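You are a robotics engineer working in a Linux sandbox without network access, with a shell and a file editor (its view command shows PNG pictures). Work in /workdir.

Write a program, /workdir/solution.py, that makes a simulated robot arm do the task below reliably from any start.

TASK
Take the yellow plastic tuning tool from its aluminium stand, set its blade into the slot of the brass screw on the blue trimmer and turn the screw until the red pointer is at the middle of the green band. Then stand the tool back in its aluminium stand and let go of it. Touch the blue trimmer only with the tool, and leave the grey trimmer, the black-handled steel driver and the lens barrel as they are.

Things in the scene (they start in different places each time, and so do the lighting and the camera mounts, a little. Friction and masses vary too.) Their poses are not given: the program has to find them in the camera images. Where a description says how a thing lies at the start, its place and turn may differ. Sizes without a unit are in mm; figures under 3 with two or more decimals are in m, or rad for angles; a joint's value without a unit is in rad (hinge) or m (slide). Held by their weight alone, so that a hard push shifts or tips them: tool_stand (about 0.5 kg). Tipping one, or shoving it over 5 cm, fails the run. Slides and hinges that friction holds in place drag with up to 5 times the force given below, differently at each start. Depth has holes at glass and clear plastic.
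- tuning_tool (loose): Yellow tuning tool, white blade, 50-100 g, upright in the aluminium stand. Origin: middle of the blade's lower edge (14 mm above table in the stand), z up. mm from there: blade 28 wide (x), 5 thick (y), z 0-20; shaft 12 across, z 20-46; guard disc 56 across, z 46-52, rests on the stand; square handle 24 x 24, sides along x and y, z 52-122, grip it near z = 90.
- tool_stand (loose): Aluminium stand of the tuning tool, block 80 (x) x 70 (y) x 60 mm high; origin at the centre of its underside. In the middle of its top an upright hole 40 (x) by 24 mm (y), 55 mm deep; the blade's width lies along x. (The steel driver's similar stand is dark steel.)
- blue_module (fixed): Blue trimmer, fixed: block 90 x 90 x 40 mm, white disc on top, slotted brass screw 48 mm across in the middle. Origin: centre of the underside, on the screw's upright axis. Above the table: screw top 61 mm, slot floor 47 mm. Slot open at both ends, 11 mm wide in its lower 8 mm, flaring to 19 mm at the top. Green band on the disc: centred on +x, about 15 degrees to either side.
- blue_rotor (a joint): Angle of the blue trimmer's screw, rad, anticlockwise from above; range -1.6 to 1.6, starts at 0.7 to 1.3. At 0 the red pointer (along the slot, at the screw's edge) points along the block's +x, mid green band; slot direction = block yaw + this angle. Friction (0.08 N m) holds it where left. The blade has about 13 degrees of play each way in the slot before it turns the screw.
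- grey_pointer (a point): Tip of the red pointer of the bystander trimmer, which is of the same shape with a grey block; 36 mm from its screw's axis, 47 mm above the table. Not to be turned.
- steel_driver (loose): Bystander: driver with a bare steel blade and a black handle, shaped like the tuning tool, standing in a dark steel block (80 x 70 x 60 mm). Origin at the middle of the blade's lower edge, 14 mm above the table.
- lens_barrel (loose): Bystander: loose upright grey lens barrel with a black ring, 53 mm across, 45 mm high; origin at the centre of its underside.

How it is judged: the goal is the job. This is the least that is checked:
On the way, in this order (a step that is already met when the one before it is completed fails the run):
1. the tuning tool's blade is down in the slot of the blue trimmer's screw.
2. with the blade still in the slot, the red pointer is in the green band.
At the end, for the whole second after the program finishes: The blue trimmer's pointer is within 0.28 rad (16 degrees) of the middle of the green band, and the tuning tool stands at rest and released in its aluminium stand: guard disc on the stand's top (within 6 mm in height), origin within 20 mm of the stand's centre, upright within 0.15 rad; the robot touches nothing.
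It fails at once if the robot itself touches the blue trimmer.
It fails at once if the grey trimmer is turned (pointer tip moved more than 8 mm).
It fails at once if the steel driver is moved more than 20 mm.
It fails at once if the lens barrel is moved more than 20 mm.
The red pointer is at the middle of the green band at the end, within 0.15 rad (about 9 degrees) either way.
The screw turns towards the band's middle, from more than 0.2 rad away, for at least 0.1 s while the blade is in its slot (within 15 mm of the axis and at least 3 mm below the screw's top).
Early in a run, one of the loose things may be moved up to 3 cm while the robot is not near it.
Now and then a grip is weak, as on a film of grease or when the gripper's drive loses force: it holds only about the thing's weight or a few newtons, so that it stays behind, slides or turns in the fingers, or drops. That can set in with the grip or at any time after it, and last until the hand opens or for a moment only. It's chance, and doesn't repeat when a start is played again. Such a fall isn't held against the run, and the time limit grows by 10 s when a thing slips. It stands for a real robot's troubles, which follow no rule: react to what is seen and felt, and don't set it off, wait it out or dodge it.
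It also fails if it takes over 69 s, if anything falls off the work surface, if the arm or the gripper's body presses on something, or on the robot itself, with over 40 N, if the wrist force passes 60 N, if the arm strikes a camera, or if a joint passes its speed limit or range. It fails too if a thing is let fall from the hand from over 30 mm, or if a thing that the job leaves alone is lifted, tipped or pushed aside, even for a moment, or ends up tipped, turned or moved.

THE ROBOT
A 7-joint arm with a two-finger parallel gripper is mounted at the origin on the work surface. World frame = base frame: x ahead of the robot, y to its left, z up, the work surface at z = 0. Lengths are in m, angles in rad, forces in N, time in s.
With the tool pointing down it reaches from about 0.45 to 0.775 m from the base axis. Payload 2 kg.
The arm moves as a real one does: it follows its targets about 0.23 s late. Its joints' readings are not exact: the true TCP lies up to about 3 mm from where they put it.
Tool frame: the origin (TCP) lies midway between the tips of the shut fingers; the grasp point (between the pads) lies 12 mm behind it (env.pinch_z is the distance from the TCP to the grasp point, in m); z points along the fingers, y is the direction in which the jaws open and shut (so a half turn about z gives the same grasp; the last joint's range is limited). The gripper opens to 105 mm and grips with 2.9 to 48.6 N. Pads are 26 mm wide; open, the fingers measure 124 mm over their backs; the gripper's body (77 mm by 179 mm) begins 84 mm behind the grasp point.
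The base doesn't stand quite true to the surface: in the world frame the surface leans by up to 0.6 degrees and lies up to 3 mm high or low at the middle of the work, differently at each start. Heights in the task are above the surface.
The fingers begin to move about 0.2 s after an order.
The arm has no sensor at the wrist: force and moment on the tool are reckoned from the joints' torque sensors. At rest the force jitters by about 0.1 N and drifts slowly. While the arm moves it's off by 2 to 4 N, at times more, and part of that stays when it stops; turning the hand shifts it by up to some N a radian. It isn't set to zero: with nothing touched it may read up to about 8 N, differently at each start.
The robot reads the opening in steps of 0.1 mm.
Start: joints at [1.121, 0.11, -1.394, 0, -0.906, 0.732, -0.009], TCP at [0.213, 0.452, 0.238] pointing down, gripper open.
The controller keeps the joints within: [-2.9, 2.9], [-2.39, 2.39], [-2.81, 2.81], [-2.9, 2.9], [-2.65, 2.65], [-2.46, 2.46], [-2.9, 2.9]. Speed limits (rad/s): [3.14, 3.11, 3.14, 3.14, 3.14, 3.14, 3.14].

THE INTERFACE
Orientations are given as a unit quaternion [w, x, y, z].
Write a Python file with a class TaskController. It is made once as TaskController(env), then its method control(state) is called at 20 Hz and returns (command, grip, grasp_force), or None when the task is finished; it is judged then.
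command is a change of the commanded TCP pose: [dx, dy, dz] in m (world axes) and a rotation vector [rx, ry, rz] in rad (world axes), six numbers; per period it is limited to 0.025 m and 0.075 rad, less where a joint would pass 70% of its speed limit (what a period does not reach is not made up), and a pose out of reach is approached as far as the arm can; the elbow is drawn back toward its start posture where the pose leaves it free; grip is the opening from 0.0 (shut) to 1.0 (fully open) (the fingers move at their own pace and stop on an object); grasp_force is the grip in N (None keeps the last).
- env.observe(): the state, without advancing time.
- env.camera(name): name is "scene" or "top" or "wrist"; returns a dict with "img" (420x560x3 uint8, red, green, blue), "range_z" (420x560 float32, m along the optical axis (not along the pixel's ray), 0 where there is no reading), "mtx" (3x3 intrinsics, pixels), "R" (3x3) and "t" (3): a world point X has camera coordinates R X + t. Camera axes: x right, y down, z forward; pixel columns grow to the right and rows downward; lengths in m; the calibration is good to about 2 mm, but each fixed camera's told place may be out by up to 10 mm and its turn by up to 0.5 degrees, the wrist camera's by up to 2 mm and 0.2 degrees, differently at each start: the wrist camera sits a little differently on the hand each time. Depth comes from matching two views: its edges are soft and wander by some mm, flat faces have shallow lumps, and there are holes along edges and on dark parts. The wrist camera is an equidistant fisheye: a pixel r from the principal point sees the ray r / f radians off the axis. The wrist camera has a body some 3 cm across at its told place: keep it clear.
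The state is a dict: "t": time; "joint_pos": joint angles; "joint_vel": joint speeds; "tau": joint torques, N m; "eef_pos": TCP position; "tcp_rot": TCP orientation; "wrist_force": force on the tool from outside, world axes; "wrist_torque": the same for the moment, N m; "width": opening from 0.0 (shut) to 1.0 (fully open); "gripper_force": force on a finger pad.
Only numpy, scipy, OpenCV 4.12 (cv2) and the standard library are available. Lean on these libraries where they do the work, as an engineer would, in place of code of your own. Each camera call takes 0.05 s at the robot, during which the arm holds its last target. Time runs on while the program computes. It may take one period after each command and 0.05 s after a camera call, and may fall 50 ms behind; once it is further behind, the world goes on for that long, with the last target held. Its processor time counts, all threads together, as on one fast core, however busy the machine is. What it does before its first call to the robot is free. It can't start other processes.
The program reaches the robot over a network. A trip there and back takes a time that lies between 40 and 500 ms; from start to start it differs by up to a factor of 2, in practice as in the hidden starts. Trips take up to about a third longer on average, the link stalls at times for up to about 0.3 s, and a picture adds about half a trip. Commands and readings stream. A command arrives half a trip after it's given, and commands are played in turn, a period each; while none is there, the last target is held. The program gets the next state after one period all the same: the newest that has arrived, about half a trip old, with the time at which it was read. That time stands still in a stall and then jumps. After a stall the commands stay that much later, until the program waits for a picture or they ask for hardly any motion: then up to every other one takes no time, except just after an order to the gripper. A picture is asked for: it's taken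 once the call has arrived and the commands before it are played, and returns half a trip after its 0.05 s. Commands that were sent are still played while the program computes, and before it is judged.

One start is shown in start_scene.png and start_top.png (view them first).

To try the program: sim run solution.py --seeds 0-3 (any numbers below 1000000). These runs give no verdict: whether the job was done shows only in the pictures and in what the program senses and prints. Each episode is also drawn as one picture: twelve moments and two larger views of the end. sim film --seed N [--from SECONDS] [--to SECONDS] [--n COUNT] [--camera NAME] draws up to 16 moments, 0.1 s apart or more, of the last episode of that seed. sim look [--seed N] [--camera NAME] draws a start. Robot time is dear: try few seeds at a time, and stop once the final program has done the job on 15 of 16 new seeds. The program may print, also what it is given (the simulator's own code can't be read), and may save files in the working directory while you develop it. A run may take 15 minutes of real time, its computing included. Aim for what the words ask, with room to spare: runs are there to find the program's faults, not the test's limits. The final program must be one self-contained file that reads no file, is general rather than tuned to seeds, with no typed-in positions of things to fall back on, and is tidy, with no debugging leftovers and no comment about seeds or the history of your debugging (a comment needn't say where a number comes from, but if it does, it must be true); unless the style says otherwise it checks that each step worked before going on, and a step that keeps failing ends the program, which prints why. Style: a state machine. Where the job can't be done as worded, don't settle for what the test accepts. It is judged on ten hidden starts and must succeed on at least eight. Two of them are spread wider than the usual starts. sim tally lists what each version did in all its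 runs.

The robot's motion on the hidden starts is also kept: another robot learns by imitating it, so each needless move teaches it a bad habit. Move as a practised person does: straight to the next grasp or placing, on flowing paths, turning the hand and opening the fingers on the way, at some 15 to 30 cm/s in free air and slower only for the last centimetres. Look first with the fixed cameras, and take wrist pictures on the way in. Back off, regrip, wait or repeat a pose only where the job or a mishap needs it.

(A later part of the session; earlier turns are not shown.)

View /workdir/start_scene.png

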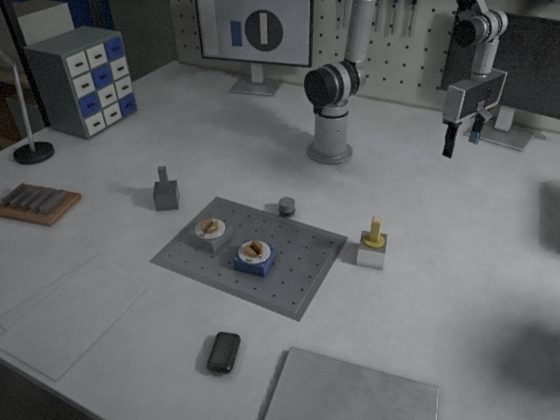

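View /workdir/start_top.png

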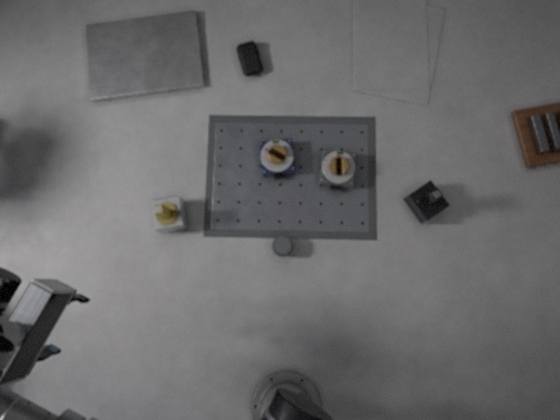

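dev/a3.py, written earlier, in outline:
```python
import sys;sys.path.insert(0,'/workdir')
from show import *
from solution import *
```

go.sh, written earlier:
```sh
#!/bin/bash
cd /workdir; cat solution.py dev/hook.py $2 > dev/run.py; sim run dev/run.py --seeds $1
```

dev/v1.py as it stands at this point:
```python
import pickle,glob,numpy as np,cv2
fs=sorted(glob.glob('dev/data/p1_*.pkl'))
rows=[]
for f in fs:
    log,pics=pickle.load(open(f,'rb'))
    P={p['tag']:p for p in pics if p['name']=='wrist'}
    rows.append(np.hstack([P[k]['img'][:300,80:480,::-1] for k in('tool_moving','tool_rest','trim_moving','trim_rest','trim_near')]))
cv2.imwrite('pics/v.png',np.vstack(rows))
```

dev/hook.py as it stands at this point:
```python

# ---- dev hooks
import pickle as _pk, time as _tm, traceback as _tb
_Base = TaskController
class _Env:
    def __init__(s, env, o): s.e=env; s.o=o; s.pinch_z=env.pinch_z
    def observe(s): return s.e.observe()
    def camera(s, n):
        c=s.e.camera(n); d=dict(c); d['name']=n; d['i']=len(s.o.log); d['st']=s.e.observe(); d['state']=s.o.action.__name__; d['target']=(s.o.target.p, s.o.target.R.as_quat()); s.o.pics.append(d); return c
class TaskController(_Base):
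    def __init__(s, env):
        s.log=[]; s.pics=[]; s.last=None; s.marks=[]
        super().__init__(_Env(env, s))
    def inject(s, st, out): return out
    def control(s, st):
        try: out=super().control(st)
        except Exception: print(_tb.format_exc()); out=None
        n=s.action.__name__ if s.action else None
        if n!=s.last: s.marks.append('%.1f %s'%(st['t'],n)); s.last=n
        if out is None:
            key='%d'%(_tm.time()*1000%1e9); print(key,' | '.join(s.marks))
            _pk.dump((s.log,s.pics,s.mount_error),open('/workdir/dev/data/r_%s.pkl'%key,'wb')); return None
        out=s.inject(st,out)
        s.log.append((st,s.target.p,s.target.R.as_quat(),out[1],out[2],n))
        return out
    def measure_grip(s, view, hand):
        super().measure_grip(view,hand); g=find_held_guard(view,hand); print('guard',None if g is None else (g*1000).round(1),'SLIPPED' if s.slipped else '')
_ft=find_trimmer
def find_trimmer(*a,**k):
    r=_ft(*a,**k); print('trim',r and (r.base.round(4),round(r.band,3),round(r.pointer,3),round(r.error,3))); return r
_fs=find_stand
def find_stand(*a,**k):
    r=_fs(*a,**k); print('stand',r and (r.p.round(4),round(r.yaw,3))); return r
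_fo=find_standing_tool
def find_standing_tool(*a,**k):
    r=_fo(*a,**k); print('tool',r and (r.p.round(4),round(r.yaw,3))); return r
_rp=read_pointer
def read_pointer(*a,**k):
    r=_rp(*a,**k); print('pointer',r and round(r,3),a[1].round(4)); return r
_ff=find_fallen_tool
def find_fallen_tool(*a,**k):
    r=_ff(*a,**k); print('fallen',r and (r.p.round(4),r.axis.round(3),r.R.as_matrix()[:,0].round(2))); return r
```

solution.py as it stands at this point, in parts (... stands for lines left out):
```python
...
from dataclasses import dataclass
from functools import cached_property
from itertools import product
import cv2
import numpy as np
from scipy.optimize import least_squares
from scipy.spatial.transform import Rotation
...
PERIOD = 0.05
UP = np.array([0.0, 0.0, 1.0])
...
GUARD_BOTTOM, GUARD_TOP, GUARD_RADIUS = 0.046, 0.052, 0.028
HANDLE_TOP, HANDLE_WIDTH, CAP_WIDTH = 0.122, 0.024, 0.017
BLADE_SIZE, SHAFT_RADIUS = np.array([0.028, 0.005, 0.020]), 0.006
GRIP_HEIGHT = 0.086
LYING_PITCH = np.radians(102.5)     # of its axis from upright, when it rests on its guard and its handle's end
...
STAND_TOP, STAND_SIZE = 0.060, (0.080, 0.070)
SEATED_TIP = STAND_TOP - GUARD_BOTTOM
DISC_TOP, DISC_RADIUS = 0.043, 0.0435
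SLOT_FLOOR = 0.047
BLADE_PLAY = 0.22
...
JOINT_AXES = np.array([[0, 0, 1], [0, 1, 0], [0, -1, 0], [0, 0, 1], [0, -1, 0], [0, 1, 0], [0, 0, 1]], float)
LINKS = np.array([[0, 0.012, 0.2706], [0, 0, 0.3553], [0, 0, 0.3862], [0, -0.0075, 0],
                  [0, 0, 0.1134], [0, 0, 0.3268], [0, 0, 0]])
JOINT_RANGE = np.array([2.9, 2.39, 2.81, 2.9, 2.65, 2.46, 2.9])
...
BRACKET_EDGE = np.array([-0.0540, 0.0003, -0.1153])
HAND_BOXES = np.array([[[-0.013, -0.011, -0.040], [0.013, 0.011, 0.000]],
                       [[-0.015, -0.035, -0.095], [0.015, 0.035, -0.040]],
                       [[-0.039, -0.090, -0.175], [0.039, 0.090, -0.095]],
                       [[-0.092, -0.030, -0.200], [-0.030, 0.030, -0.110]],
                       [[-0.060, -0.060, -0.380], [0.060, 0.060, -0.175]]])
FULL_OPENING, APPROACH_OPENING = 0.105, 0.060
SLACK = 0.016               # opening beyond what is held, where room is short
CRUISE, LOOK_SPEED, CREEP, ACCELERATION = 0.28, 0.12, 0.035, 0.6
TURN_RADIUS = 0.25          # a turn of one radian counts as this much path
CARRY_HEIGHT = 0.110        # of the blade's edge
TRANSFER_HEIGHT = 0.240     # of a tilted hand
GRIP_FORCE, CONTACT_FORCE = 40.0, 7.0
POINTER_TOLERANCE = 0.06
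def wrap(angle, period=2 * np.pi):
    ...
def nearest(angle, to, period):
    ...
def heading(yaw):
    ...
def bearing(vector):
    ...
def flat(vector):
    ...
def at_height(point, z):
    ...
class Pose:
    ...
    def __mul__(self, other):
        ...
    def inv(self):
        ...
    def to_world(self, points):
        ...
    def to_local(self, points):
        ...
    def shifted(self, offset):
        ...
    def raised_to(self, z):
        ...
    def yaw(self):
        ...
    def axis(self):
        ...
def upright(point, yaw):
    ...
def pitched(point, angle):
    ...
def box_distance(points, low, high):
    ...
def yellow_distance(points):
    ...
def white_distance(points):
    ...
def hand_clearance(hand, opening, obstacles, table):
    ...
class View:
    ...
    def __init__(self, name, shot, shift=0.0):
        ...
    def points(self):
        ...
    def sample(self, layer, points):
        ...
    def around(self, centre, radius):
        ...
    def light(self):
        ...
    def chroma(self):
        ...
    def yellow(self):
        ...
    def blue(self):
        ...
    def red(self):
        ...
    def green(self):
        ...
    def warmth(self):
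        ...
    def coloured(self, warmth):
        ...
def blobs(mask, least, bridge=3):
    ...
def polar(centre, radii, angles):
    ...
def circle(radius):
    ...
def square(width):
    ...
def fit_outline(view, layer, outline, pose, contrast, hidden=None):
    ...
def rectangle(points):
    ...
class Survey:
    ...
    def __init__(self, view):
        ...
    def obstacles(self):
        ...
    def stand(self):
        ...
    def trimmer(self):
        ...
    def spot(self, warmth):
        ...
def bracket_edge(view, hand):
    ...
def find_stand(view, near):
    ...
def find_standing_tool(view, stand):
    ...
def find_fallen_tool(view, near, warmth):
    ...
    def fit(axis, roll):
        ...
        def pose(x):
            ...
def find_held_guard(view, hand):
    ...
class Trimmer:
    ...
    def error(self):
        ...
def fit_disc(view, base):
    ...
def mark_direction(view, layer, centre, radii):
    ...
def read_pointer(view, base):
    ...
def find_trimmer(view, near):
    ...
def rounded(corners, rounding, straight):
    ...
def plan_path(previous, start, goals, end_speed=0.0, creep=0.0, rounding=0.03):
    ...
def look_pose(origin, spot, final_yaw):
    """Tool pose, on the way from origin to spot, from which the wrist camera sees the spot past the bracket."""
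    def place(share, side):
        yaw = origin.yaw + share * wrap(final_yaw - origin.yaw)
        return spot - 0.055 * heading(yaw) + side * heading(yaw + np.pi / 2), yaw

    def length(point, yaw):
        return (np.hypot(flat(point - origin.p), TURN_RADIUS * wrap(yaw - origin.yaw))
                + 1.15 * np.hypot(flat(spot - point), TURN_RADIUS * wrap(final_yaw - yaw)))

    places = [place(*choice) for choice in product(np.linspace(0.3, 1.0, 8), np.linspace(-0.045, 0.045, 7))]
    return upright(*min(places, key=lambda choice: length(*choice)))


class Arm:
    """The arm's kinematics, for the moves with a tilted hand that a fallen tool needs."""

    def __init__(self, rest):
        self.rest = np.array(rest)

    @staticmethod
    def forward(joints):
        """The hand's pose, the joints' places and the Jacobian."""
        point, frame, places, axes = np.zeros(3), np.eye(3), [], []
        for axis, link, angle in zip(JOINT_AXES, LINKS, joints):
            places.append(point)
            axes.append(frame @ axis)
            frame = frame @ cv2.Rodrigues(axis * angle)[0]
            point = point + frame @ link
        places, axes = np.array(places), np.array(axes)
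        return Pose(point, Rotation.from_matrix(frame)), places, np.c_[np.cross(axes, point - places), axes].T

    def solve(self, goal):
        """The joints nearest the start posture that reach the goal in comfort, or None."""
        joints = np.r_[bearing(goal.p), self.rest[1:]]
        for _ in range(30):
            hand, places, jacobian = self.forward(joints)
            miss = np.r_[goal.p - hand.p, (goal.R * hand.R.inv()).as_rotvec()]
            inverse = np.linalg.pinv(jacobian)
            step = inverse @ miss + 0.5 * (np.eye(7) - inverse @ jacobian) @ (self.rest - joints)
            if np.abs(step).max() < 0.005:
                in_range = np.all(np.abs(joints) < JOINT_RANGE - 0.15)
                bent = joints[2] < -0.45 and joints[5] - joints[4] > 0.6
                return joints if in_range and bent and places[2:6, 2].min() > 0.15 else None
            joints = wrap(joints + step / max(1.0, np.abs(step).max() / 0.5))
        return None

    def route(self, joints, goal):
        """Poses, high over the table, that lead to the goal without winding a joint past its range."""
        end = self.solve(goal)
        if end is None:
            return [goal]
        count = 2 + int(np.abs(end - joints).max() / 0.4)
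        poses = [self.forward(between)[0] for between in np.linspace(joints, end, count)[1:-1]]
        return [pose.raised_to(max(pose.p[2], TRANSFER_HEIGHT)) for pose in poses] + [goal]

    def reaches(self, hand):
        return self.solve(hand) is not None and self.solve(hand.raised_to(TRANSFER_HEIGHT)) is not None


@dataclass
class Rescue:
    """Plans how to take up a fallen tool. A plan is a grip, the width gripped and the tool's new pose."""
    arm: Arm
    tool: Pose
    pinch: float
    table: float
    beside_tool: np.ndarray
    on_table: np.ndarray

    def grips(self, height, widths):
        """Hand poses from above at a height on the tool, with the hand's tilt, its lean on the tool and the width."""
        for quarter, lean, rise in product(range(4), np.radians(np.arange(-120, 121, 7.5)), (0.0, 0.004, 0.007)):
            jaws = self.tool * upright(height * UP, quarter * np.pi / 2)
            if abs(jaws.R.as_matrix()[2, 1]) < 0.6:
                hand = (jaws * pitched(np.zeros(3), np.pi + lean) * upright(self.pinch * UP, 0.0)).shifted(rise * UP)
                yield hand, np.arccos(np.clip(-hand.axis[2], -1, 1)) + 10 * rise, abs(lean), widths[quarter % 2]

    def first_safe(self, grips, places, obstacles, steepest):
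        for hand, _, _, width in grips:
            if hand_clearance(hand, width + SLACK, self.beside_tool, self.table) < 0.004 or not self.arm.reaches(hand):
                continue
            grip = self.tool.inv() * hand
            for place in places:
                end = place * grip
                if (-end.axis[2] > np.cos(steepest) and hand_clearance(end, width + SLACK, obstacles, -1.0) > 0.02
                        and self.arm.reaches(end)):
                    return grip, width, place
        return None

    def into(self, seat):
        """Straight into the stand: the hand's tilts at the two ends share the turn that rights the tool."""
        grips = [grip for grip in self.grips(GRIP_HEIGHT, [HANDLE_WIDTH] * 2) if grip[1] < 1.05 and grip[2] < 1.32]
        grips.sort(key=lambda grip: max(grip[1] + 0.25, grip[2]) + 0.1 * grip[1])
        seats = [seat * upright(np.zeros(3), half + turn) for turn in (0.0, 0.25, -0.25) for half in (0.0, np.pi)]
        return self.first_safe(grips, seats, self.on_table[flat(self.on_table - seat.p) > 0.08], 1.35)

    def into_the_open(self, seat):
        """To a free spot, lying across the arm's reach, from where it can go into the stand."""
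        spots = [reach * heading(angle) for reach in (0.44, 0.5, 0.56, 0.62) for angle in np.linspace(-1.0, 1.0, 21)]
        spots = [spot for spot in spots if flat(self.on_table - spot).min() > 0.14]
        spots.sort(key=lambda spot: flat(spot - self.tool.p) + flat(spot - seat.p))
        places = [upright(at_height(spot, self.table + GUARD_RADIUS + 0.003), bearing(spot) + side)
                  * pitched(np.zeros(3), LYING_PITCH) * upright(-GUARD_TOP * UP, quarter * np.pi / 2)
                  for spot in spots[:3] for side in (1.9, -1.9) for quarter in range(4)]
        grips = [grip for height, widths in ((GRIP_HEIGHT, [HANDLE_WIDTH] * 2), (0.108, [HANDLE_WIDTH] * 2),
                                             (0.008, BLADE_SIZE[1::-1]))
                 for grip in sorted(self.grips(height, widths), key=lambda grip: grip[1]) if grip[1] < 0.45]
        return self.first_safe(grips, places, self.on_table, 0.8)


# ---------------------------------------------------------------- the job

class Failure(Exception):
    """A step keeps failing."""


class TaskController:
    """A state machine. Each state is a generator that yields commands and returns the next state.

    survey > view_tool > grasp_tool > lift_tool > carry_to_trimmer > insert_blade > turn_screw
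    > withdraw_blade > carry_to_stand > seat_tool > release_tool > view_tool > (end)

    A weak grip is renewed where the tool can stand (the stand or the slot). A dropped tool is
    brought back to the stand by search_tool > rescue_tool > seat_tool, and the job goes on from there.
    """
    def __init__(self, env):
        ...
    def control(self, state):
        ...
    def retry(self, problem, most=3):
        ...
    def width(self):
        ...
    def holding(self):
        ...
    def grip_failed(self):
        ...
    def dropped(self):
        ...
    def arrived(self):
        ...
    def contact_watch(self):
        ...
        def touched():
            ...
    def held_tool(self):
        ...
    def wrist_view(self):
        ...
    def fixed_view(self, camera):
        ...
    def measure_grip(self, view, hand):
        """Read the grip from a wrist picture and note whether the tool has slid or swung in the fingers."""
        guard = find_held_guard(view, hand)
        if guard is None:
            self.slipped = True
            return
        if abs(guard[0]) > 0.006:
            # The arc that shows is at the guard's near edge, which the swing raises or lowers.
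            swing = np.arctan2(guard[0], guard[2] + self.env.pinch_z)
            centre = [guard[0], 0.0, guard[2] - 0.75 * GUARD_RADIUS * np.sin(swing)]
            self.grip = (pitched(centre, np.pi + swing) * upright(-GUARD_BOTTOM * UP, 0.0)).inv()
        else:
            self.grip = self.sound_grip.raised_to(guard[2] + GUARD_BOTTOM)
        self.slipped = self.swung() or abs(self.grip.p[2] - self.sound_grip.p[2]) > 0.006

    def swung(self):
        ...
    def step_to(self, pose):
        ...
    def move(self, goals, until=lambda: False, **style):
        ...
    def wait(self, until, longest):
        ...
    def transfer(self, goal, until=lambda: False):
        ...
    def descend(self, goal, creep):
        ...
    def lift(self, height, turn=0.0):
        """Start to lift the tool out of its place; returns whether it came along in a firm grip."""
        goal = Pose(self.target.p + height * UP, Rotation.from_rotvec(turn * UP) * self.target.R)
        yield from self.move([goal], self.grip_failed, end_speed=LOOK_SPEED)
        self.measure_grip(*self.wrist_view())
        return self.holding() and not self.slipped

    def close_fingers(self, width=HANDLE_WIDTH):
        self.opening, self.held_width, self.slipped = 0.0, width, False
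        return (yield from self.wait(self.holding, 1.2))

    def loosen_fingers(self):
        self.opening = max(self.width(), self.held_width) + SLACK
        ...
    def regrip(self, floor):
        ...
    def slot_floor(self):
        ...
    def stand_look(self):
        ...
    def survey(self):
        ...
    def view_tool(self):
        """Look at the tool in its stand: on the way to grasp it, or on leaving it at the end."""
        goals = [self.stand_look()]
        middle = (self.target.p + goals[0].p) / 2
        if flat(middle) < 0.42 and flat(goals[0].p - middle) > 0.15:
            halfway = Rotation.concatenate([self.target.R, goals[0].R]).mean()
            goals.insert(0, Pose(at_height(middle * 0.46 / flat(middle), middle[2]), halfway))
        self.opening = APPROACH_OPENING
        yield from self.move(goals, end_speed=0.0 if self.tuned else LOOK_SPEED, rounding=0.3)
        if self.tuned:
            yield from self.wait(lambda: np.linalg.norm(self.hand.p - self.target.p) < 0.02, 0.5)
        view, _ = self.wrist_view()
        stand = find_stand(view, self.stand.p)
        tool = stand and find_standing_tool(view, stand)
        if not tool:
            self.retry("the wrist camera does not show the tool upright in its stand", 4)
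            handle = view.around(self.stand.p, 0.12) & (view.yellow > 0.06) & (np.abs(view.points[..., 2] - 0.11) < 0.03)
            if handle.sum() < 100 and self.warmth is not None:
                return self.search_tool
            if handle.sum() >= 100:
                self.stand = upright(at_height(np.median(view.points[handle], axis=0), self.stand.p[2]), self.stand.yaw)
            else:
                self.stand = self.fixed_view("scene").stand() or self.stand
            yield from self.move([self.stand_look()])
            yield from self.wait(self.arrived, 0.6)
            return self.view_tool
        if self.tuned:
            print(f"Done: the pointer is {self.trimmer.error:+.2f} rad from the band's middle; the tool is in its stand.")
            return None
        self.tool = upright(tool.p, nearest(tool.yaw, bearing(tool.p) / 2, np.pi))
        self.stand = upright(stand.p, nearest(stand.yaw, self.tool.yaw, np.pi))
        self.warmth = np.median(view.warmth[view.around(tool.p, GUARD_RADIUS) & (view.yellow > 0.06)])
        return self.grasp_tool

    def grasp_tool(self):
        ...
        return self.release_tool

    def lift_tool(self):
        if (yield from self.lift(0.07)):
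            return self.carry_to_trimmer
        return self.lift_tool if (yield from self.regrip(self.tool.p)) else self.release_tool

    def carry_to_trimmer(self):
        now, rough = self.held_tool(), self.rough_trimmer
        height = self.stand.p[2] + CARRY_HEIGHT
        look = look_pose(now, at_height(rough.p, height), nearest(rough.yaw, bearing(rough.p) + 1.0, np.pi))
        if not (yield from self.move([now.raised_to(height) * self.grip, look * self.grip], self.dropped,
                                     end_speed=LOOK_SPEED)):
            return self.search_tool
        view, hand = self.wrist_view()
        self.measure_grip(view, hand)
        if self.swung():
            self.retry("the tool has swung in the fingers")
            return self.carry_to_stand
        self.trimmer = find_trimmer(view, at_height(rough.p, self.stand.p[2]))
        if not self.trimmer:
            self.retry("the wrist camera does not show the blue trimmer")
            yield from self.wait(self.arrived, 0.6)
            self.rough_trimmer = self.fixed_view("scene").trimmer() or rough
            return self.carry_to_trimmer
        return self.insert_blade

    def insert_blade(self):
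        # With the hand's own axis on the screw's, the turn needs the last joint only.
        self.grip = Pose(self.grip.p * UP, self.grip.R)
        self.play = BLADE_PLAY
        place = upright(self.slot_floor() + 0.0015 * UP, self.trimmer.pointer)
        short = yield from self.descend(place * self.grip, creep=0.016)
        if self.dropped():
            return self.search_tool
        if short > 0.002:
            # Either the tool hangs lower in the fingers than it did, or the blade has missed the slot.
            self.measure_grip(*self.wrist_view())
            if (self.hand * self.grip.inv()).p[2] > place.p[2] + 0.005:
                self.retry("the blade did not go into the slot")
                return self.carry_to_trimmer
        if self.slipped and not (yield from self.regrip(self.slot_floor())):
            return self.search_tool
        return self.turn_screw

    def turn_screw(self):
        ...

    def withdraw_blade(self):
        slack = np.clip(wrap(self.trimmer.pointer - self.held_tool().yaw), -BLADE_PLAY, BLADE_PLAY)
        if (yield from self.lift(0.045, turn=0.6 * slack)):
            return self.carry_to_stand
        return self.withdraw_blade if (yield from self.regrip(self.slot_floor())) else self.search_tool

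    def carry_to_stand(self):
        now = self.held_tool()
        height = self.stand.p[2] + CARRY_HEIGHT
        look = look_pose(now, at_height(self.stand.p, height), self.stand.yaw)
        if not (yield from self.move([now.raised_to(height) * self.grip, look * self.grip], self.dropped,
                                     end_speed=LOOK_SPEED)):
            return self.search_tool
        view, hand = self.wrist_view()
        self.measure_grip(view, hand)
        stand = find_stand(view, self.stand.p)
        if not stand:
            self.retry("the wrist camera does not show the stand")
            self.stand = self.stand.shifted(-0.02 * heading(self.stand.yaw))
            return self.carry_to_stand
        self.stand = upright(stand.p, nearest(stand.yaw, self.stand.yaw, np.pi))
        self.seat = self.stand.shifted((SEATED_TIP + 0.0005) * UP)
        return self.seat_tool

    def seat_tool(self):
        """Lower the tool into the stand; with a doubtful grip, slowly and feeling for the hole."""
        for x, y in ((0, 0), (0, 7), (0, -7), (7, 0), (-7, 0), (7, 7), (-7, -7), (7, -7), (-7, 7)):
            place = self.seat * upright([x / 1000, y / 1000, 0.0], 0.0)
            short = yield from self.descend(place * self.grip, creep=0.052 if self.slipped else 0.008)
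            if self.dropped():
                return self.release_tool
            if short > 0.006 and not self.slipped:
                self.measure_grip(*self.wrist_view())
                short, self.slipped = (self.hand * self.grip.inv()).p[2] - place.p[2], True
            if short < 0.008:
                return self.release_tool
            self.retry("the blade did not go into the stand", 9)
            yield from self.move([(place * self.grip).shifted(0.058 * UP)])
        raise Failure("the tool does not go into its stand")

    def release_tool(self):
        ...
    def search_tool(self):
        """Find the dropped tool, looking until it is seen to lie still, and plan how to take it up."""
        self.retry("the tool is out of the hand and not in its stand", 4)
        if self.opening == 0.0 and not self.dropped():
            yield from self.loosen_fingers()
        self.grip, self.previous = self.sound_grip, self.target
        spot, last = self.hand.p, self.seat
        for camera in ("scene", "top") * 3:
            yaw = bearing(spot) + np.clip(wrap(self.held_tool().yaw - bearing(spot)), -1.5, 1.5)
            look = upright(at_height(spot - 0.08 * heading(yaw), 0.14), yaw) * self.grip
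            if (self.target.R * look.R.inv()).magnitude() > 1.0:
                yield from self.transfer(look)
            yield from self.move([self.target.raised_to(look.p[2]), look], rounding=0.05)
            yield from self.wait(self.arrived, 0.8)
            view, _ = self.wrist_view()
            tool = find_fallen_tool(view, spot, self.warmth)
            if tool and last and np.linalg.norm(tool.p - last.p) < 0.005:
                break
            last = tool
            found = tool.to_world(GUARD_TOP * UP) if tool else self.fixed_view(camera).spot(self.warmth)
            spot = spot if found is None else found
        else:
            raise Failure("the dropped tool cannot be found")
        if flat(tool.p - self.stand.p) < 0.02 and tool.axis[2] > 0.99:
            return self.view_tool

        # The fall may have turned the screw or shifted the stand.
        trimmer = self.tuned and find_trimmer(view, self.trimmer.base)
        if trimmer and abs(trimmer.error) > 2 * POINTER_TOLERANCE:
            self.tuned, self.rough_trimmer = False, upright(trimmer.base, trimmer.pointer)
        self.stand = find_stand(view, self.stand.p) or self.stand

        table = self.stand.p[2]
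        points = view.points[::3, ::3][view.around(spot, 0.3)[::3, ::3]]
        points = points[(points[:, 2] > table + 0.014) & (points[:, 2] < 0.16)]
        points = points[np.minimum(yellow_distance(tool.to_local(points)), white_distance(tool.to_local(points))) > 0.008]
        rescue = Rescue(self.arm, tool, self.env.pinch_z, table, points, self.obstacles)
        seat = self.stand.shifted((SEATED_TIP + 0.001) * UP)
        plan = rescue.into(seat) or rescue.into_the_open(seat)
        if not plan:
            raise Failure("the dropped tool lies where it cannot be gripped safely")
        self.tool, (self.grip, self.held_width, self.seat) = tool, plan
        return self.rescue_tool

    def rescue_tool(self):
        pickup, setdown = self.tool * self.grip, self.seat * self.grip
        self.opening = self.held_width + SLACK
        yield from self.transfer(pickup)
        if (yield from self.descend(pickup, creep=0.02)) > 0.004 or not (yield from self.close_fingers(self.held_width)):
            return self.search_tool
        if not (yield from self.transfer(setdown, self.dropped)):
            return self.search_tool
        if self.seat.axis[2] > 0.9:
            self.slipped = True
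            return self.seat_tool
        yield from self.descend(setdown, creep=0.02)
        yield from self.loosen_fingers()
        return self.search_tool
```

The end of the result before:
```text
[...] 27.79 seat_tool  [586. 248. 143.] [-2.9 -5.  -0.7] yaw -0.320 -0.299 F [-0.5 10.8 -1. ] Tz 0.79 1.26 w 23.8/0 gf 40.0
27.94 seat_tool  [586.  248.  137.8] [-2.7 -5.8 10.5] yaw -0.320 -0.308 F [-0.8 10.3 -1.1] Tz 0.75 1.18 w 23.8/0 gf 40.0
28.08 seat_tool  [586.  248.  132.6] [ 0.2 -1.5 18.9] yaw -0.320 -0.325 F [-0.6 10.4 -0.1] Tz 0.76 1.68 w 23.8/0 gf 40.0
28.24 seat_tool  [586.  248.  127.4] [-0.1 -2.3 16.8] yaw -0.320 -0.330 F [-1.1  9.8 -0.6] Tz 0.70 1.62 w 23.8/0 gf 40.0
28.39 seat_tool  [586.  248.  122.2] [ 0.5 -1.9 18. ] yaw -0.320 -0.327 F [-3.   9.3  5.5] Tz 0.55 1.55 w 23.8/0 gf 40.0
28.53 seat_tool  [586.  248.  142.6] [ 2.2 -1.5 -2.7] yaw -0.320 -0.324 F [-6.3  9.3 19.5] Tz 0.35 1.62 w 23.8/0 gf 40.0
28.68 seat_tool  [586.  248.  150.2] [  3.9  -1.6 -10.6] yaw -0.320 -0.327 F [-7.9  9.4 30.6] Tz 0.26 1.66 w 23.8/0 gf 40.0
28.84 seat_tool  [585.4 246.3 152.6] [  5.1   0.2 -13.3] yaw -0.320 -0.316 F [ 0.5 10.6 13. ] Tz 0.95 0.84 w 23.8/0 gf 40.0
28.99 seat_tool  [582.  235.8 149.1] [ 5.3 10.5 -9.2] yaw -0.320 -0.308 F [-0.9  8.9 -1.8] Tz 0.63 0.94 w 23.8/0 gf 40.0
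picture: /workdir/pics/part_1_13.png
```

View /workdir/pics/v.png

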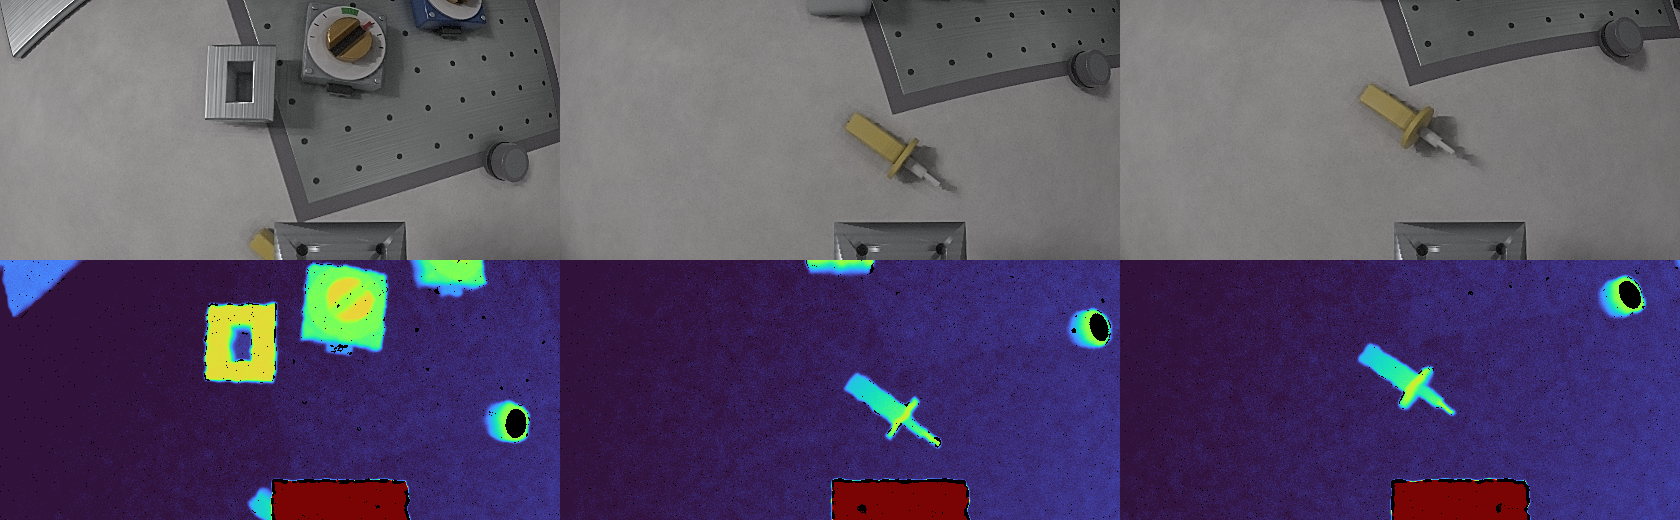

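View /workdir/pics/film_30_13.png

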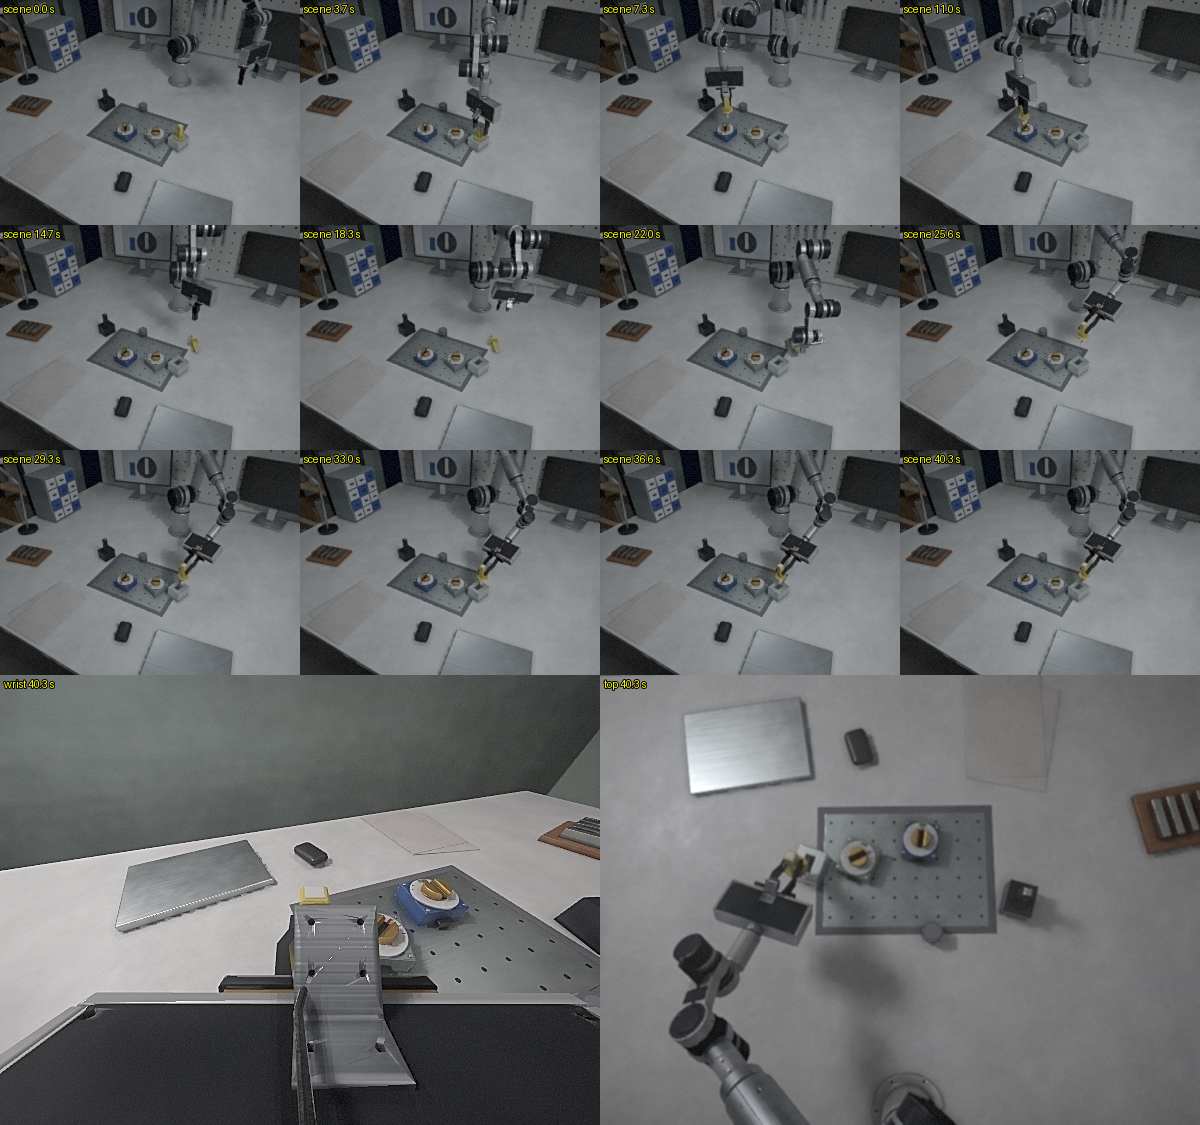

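```bash
cd /workdir; python3 - <<'E'
s=open('solution.py').read()
def rep(a,b):
    global s
    assert a in s,a
    s=s.replace(a,b)
def between(a,b,new):
    global s
    i=s.index(a);j=s.index(b,i) if b else len(s)
    s=s[:i]+new+s[j:]
between("    def carry_to_trimmer(","    def insert_blade(",'''    def carry_to_trimmer(self):
        rough = self.rough_trimmer
        near = at_height(rough.p, self.stand.p[2])
        # The slot starts about a radian anticlockwise from the band, which faces away from the arm.
        self.trimmer = yield from self.carry(near, nearest(rough.yaw, bearing(near) + 1.0, np.pi), find_trimmer)
        if self.dropped():
            return self.search_tool
        if self.swung():
            self.retry("the tool has swung in the fingers")
            return self.carry_to_stand
        if not self.trimmer:
            self.retry("the wrist camera does not show the blue trimmer", 2)
            self.rough_trimmer = self.fixed_view("scene").trimmer() or rough
            return self.carry_to_trimmer
        return self.insert_blade

''')
between("    def carry_to_stand(","    def seat_tool(",'''    def carry_to_stand(self):
        stand = yield from self.carry(self.stand.p, self.stand.yaw, find_stand)
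        if self.dropped():
            return self.search_tool
        if not stand:
            self.retry("the wrist camera does not show the stand", 2)
            return self.carry_to_stand
        self.stand = upright(stand.p, nearest(stand.yaw, self.stand.yaw, np.pi))
        self.seat = self.stand.shifted((SEATED_TIP + 0.0005) * UP)
        return self.seat_tool

''')
rep('''    def close_fingers(''','''    def carry(self, near, yaw, find):
        """Carry the tool toward a thing and find that thing from the way in, or else from further back."""
        now, spot = self.held_tool(), near + CARRY_HEIGHT * UP
        paths = [([now.raised_to(spot[2]), look_pose(now, spot, yaw)], LOOK_SPEED),
                 ([upright(spot - 0.09 * heading(yaw), yaw)], 0.0)]
        for places, end_speed in paths:
            if not (yield from self.move([place * self.grip for place in places], self.dropped, end_speed=end_speed)):
                break
            if not end_speed:
                yield from self.wait(self.arrived, 0.6)
            view, hand = self.wrist_view()
            if not self.measure_grip(view, hand):
                self.previous = self.target
                yield from self.wait(self.dropped, 0.4)
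            found = find(view, near)
            if found or self.dropped():
                return found
        return None

    def close_fingers(''')
rep('''        """Read the grip from a wrist picture and note whether the tool has slid or swung in the fingers."""''',
'''        """Read the grip from a wrist picture, noting whether the tool has slid or swung; returns whether it shows."""''')
rep('''            self.slipped = True
            return
''','''            self.slipped = True
            return False
''')
rep('''self.sound_grip.p[2]) > 0.006
''','''self.sound_grip.p[2]) > 0.006
        return True
''')
rep('''        self.stand = find_stand(view, self.stand.p) or self.stand
''','''        stand = find_stand(view, self.stand.p)
        if stand and flat(stand.p - self.stand.p) > 0.006:
            self.stand = upright(stand.p, nearest(stand.yaw, self.stand.yaw, np.pi))
''')
open('solution.py','w').write(s)
E
sed -i "s/super().measure_grip(view,hand); g=/r=super().measure_grip(view,hand); g=/; s/'SLIPPED' if s.slipped else '')/'SLIPPED' if s.slipped else ''); return r/" dev/hook.py
cat > dev/inj_weak.py <<'E'
import random as _rd
_st=Survey.stand;_tr=Survey.trimmer
def _off(p):
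    a=_rd.SystemRandom().uniform(0,6.28);print('offset',round(a,1));return p and p.shifted(.035*heading(a))
Survey.stand=lambda s:_off(_st(s))
def _inject(s, st, out):
    if not hasattr(s,'k'): s.k=0; s.when=_rd.SystemRandom().randint(8,24); s.over=False
    if s.last=='turn_screw': s.k+=1
    if s.k==s.when: print('INJECT weak',st['t'])
    if s.k>=s.when and out[1]>0: s.over=True
    if s.k>=s.when and not s.over: return out[0],out[1],2.9
    return out
TaskController.inject=_inject
E
cat dev/inj_drop.py > dev/inj_lay.py; cat >> dev/inj_lay.py <<'E'
_into=Rescue.into;_n=[0]
def _i(s,seat):
    _n[0]+=1
    return None if _n[0]==1 else _into(s,seat)
Rescue.into=_i
E
python3 - <<'E'
import sys;sys.path.insert(0,'dev')
from a3 import *
for s,v,h in views('216196139'):
    if s['state']=='carry_to_stand':cv2.imwrite('pics/v.png',s['img'][...,::-1])
E
dev/go.sh 15-17 dev/inj_weak.py | grep -v drawn; dev/go.sh 18-19 dev/inj_lay.py
```

View /workdir/pics/v.png

```text
seed 15: ran (23.54 s)
  peaks (forces smoothed over 0.04 s; joint_speed as a share of its limit): {'wrist_N': 8.18, 'joint_speed': 0.36}
  printed:
    offset 1.1
    stand (array([ 0.4751, -0.4105, -0.0068]), 0.021)
    tool (array([ 0.4739, -0.4136,  0.0074]), 0.041)
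    guard [-0.1  0.7 30.1] 
    guard [-0.1  0.6 30. ] 
    pointer 0.776 [ 0.5536  0.107  -0.002 ]
    trim (array([ 0.5536,  0.107 , -0.002 ]), np.float64(-0.388), np.float64(0.776), np.float64(1.164))
    INJECT weak 11.1333
    11.3 s: the grip is weak
    pointer 0.76 [ 0.5555  0.105  -0.002 ]
    pointer 0.112 [ 0.5555  0.1062 -0.002 ]
    pointer -0.384 [ 0.5561  0.1069 -0.002 ]
    guard [-4.   0.9 29.4] 
    guard [-4.1  0.8 29.1] 
    stand (array([ 0.4743, -0.4111, -0.0078]), 0.05)
    stand (array([ 0.4741, -0.4109, -0.0072]), 0.053)
    tool (array([ 0.4768, -0.4099,  0.0075]), 0.071)
    Done: the pointer is +0.00 rad from the band's middle; the tool is in its stand.
    216275883 0.0 view_tool | 3.7 grasp_tool | 5.7 lift_tool | 6.2 carry_to_trimmer | 8.6 insert_blade | 10.5 turn_screw | 16.1 withdraw_blade | 16.7 carry_to_stand | 19.0 seat_tool | 20.6 release_tool | 21.3 view_tool | 22.1 None
seed 16: ran (22.04 s)
  peaks (forces smoothed over 0.04 s; joint_speed as a share of its limit): {'wrist_N': 8.81, 'joint_speed': 0.35}
  printed:
    offset 3.1
    stand (array([ 6.351e-01,  3.024e-01, -3.000e-04]), -0.253)
    tool (array([0.6332, 0.3037, 0.0143]), -0.17)
    guard [ 0.7 -0.1 30.3] 
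    guard [ 0.4 -0.3 30.2] 
    pointer None [ 0.4729 -0.0857  0.0034]
    trim None
    guard [ 0.3 -0.3 30.2] 
    pointer 1.099 [ 0.4803 -0.0779  0.0024]
    trim (array([ 0.4803, -0.0779,  0.0024]), np.float64(0.045), np.float64(1.099), np.float64(1.054))
    INJECT weak 10.7167
    10.8 s: the grip is weak
    pointer 1.099 [ 0.4816 -0.0788  0.0024]
    pointer 0.551 [ 0.4812 -0.0782  0.0024]
    pointer 0.05 [ 0.4811 -0.0776  0.0024]
    guard [-0.  -0.  30.3] 
    guard [-0.4 -0.  29.9] 
    stand (array([ 0.633 ,  0.3026, -0.0016]), -0.262)
    stand (array([ 6.339e-01,  3.018e-01, -4.000e-04]), -0.269)
    tool (array([0.6339, 0.3032, 0.0144]), -0.077)
    Done: the pointer is +0.00 rad from the band's middle; the tool is in its stand.
    216271840 0.0 view_tool | 2.3 grasp_tool | 4.2 lift_tool | 4.8 carry_to_trimmer | 8.2 insert_blade | 10.1 turn_screw | 15.0 withdraw_blade | 15.6 carry_to_stand | 17.7 seat_tool | 19.2 release_tool | 19.8 view_tool | 20.6 None
seed 17: ran (19.83 s, 0.95 s of it while the program computed)
  peaks (forces smoothed over 0.04 s; joint_speed as a share of its limit): {'wrist_N': 3.75, 'joint_speed': 0.4}
  printed:
    offset 1.3
    stand (array([0.4656, 0.2247, 0.0026]), -0.326)
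    tool (array([0.4647, 0.2223, 0.0169]), -0.388)
    guard [ 0.6  0.  30.5] 
    guard [ 0.5  0.4 30.6] 
    pointer 1.217 [0.6013 0.1174 0.0029]
    trim (array([0.6013, 0.1174, 0.0029]), np.float64(-0.008), np.float64(1.217), np.float64(1.225))
    INJECT weak 8.95
    9.1 s: the grip is weak
    11.9 s: the tool is out of the hand and not in its stand
    fallen None
    fallen None
    fallen None
    fallen (array([0.6031, 0.1171, 0.0481]), array([ 0.018, -0.005,  1.   ]), array([ 0.74, -0.67, -0.02]))
    fallen None
    fallen None
    Giving up: the dropped tool cannot be found.
    216270262 0.0 view_tool | 2.1 grasp_tool | 4.0 lift_tool | 4.6 carry_to_trimmer | 6.3 insert_blade | 8.2 turn_screw | 11.9 search_tool | 18.0 None
3 run
seed 18: ran (16.93 s)
  peaks (forces smoothed over 0.04 s; joint_speed as a share of its limit): {'wrist_N': 5.67, 'joint_speed': 0.37}
  printed:
    stand (array([ 0.5577, -0.1813,  0.0022]), 0.331)
    tool (array([ 0.5595, -0.1808,  0.0164]), 0.213)
    guard [-0.4  0.3 30.3] 
    guard [-0.5  0.4 30.3] 
    pointer 0.462 [ 0.5342 -0.0435  0.0034]
    trim (array([ 0.5342, -0.0435,  0.0034]), np.float64(-0.551), np.float64(0.462), np.float64(1.013))
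    pointer -0.146 [ 0.536  -0.0436  0.0034]
    pointer -0.55 [ 0.5363 -0.0433  0.0034]
    guard [-1.3  0.6 31. ] 
    guard [-1.9  0.9 30.8] 
    stand (array([ 0.5583, -0.1819,  0.0018]), 0.336)
    stand (array([ 0.5578, -0.1813,  0.0019]), 0.361)
    tool (array([ 0.558 , -0.1798,  0.0162]), 0.352)
    Done: the pointer is +0.00 rad from the band's middle; the tool is in its stand.
    216295997 0.0 view_tool | 3.0 grasp_tool | 5.1 lift_tool | 5.6 carry_to_trimmer | 6.6 insert_blade | 8.1 turn_screw | 10.4 withdraw_blade | 11.1 carry_to_stand | 12.3 seat_tool | 14.0 release_tool | 14.7 view_tool | 15.4 None
seed 19: ran (49.93 s, 0.45 s of it while the program computed)
  peaks (forces smoothed over 0.04 s; joint_speed as a share of its limit): {'wrist_N': 10.46, 'joint_speed': 0.38}
  printed:
    stand (array([ 0.5503, -0.2956, -0.0022]), -0.064)
    tool (array([ 0.5501, -0.2963,  0.0124]), -0.164)
    guard [ 1.4  0.3 30.5] 
    guard [ 1.3  0.5 30.5] 
    pointer 0.426 [ 6.465e-01 -1.056e-01  2.000e-04]
    trim (array([ 6.465e-01, -1.056e-01,  2.000e-04]), np.float64(-0.634), np.float64(0.426), np.float64(1.06))
    pointer -0.267 [ 6.471e-01 -1.077e-01  2.000e-04]
    pointer -0.624 [ 6.472e-01 -1.075e-01  2.000e-04]
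    guard [ 1.8  0.2 30.6] 
    INJECT drop carry_to_stand 13.1
    guard [ 1.5  0.5 30.5] 
    stand (array([ 0.55  , -0.2956, -0.0027]), -0.065)
    stand (array([ 0.5489, -0.2953, -0.003 ]), -0.056)
    tool None
    15.6 s: the wrist camera does not show the tool upright in its stand
    15.6 s: the tool is out of the hand and not in its stand
    fallen (array([ 0.4845, -0.1976,  0.0361]), array([-0.146, -0.963, -0.225]), array([-0.99,  0.15, -0.02]))
    fallen (array([ 0.4853, -0.197 ,  0.0367]), array([-0.157, -0.96 , -0.231]), array([-0.98,  0.18, -0.06]))
    pointer 0.149 [ 0.6328 -0.1013 -0.0021]
    trim None
    stand (array([ 0.5502, -0.2944, -0.0033]), -0.067)
    30.6 s: the tool is out of the hand and not in its stand
    fallen (array([ 0.3758, -0.2604,  0.0366]), array([ 0.163,  0.961, -0.225]), array([ 0.98, -0.18, -0.04]))
    trim None
    stand (array([ 0.5485, -0.2926, -0.0041]), -0.059)
    stand (array([ 0.5489, -0.2951, -0.0025]), -0.064)
    tool (array([ 0.5498, -0.2971,  0.0121]), -0.117)
    Done: the pointer is +0.01 rad from the band's middle; the tool is in its stand.
    216321019 0.0 view_tool | 3.6 grasp_tool | 5.6 lift_tool | 6.2 carry_to_trimmer | 7.5 insert_blade | 9.0 turn_screw | 11.2 withdraw_blade | 11.8 carry_to_stand | 13.3 seat_tool | 14.2 release_tool | 14.8 view_tool | 15.6 search_tool | 18.3 rescue_tool | 30.6 search_tool | 32.8 rescue_tool | 41.3 seat_tool | 43.9 release_tool | 47.8 view_tool | 48.5 None
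seed 18 drawn, picture: /workdir/pics/film_35_18.png
seed 19 drawn, picture: /workdir/pics/film_35_19.png
2 run
```

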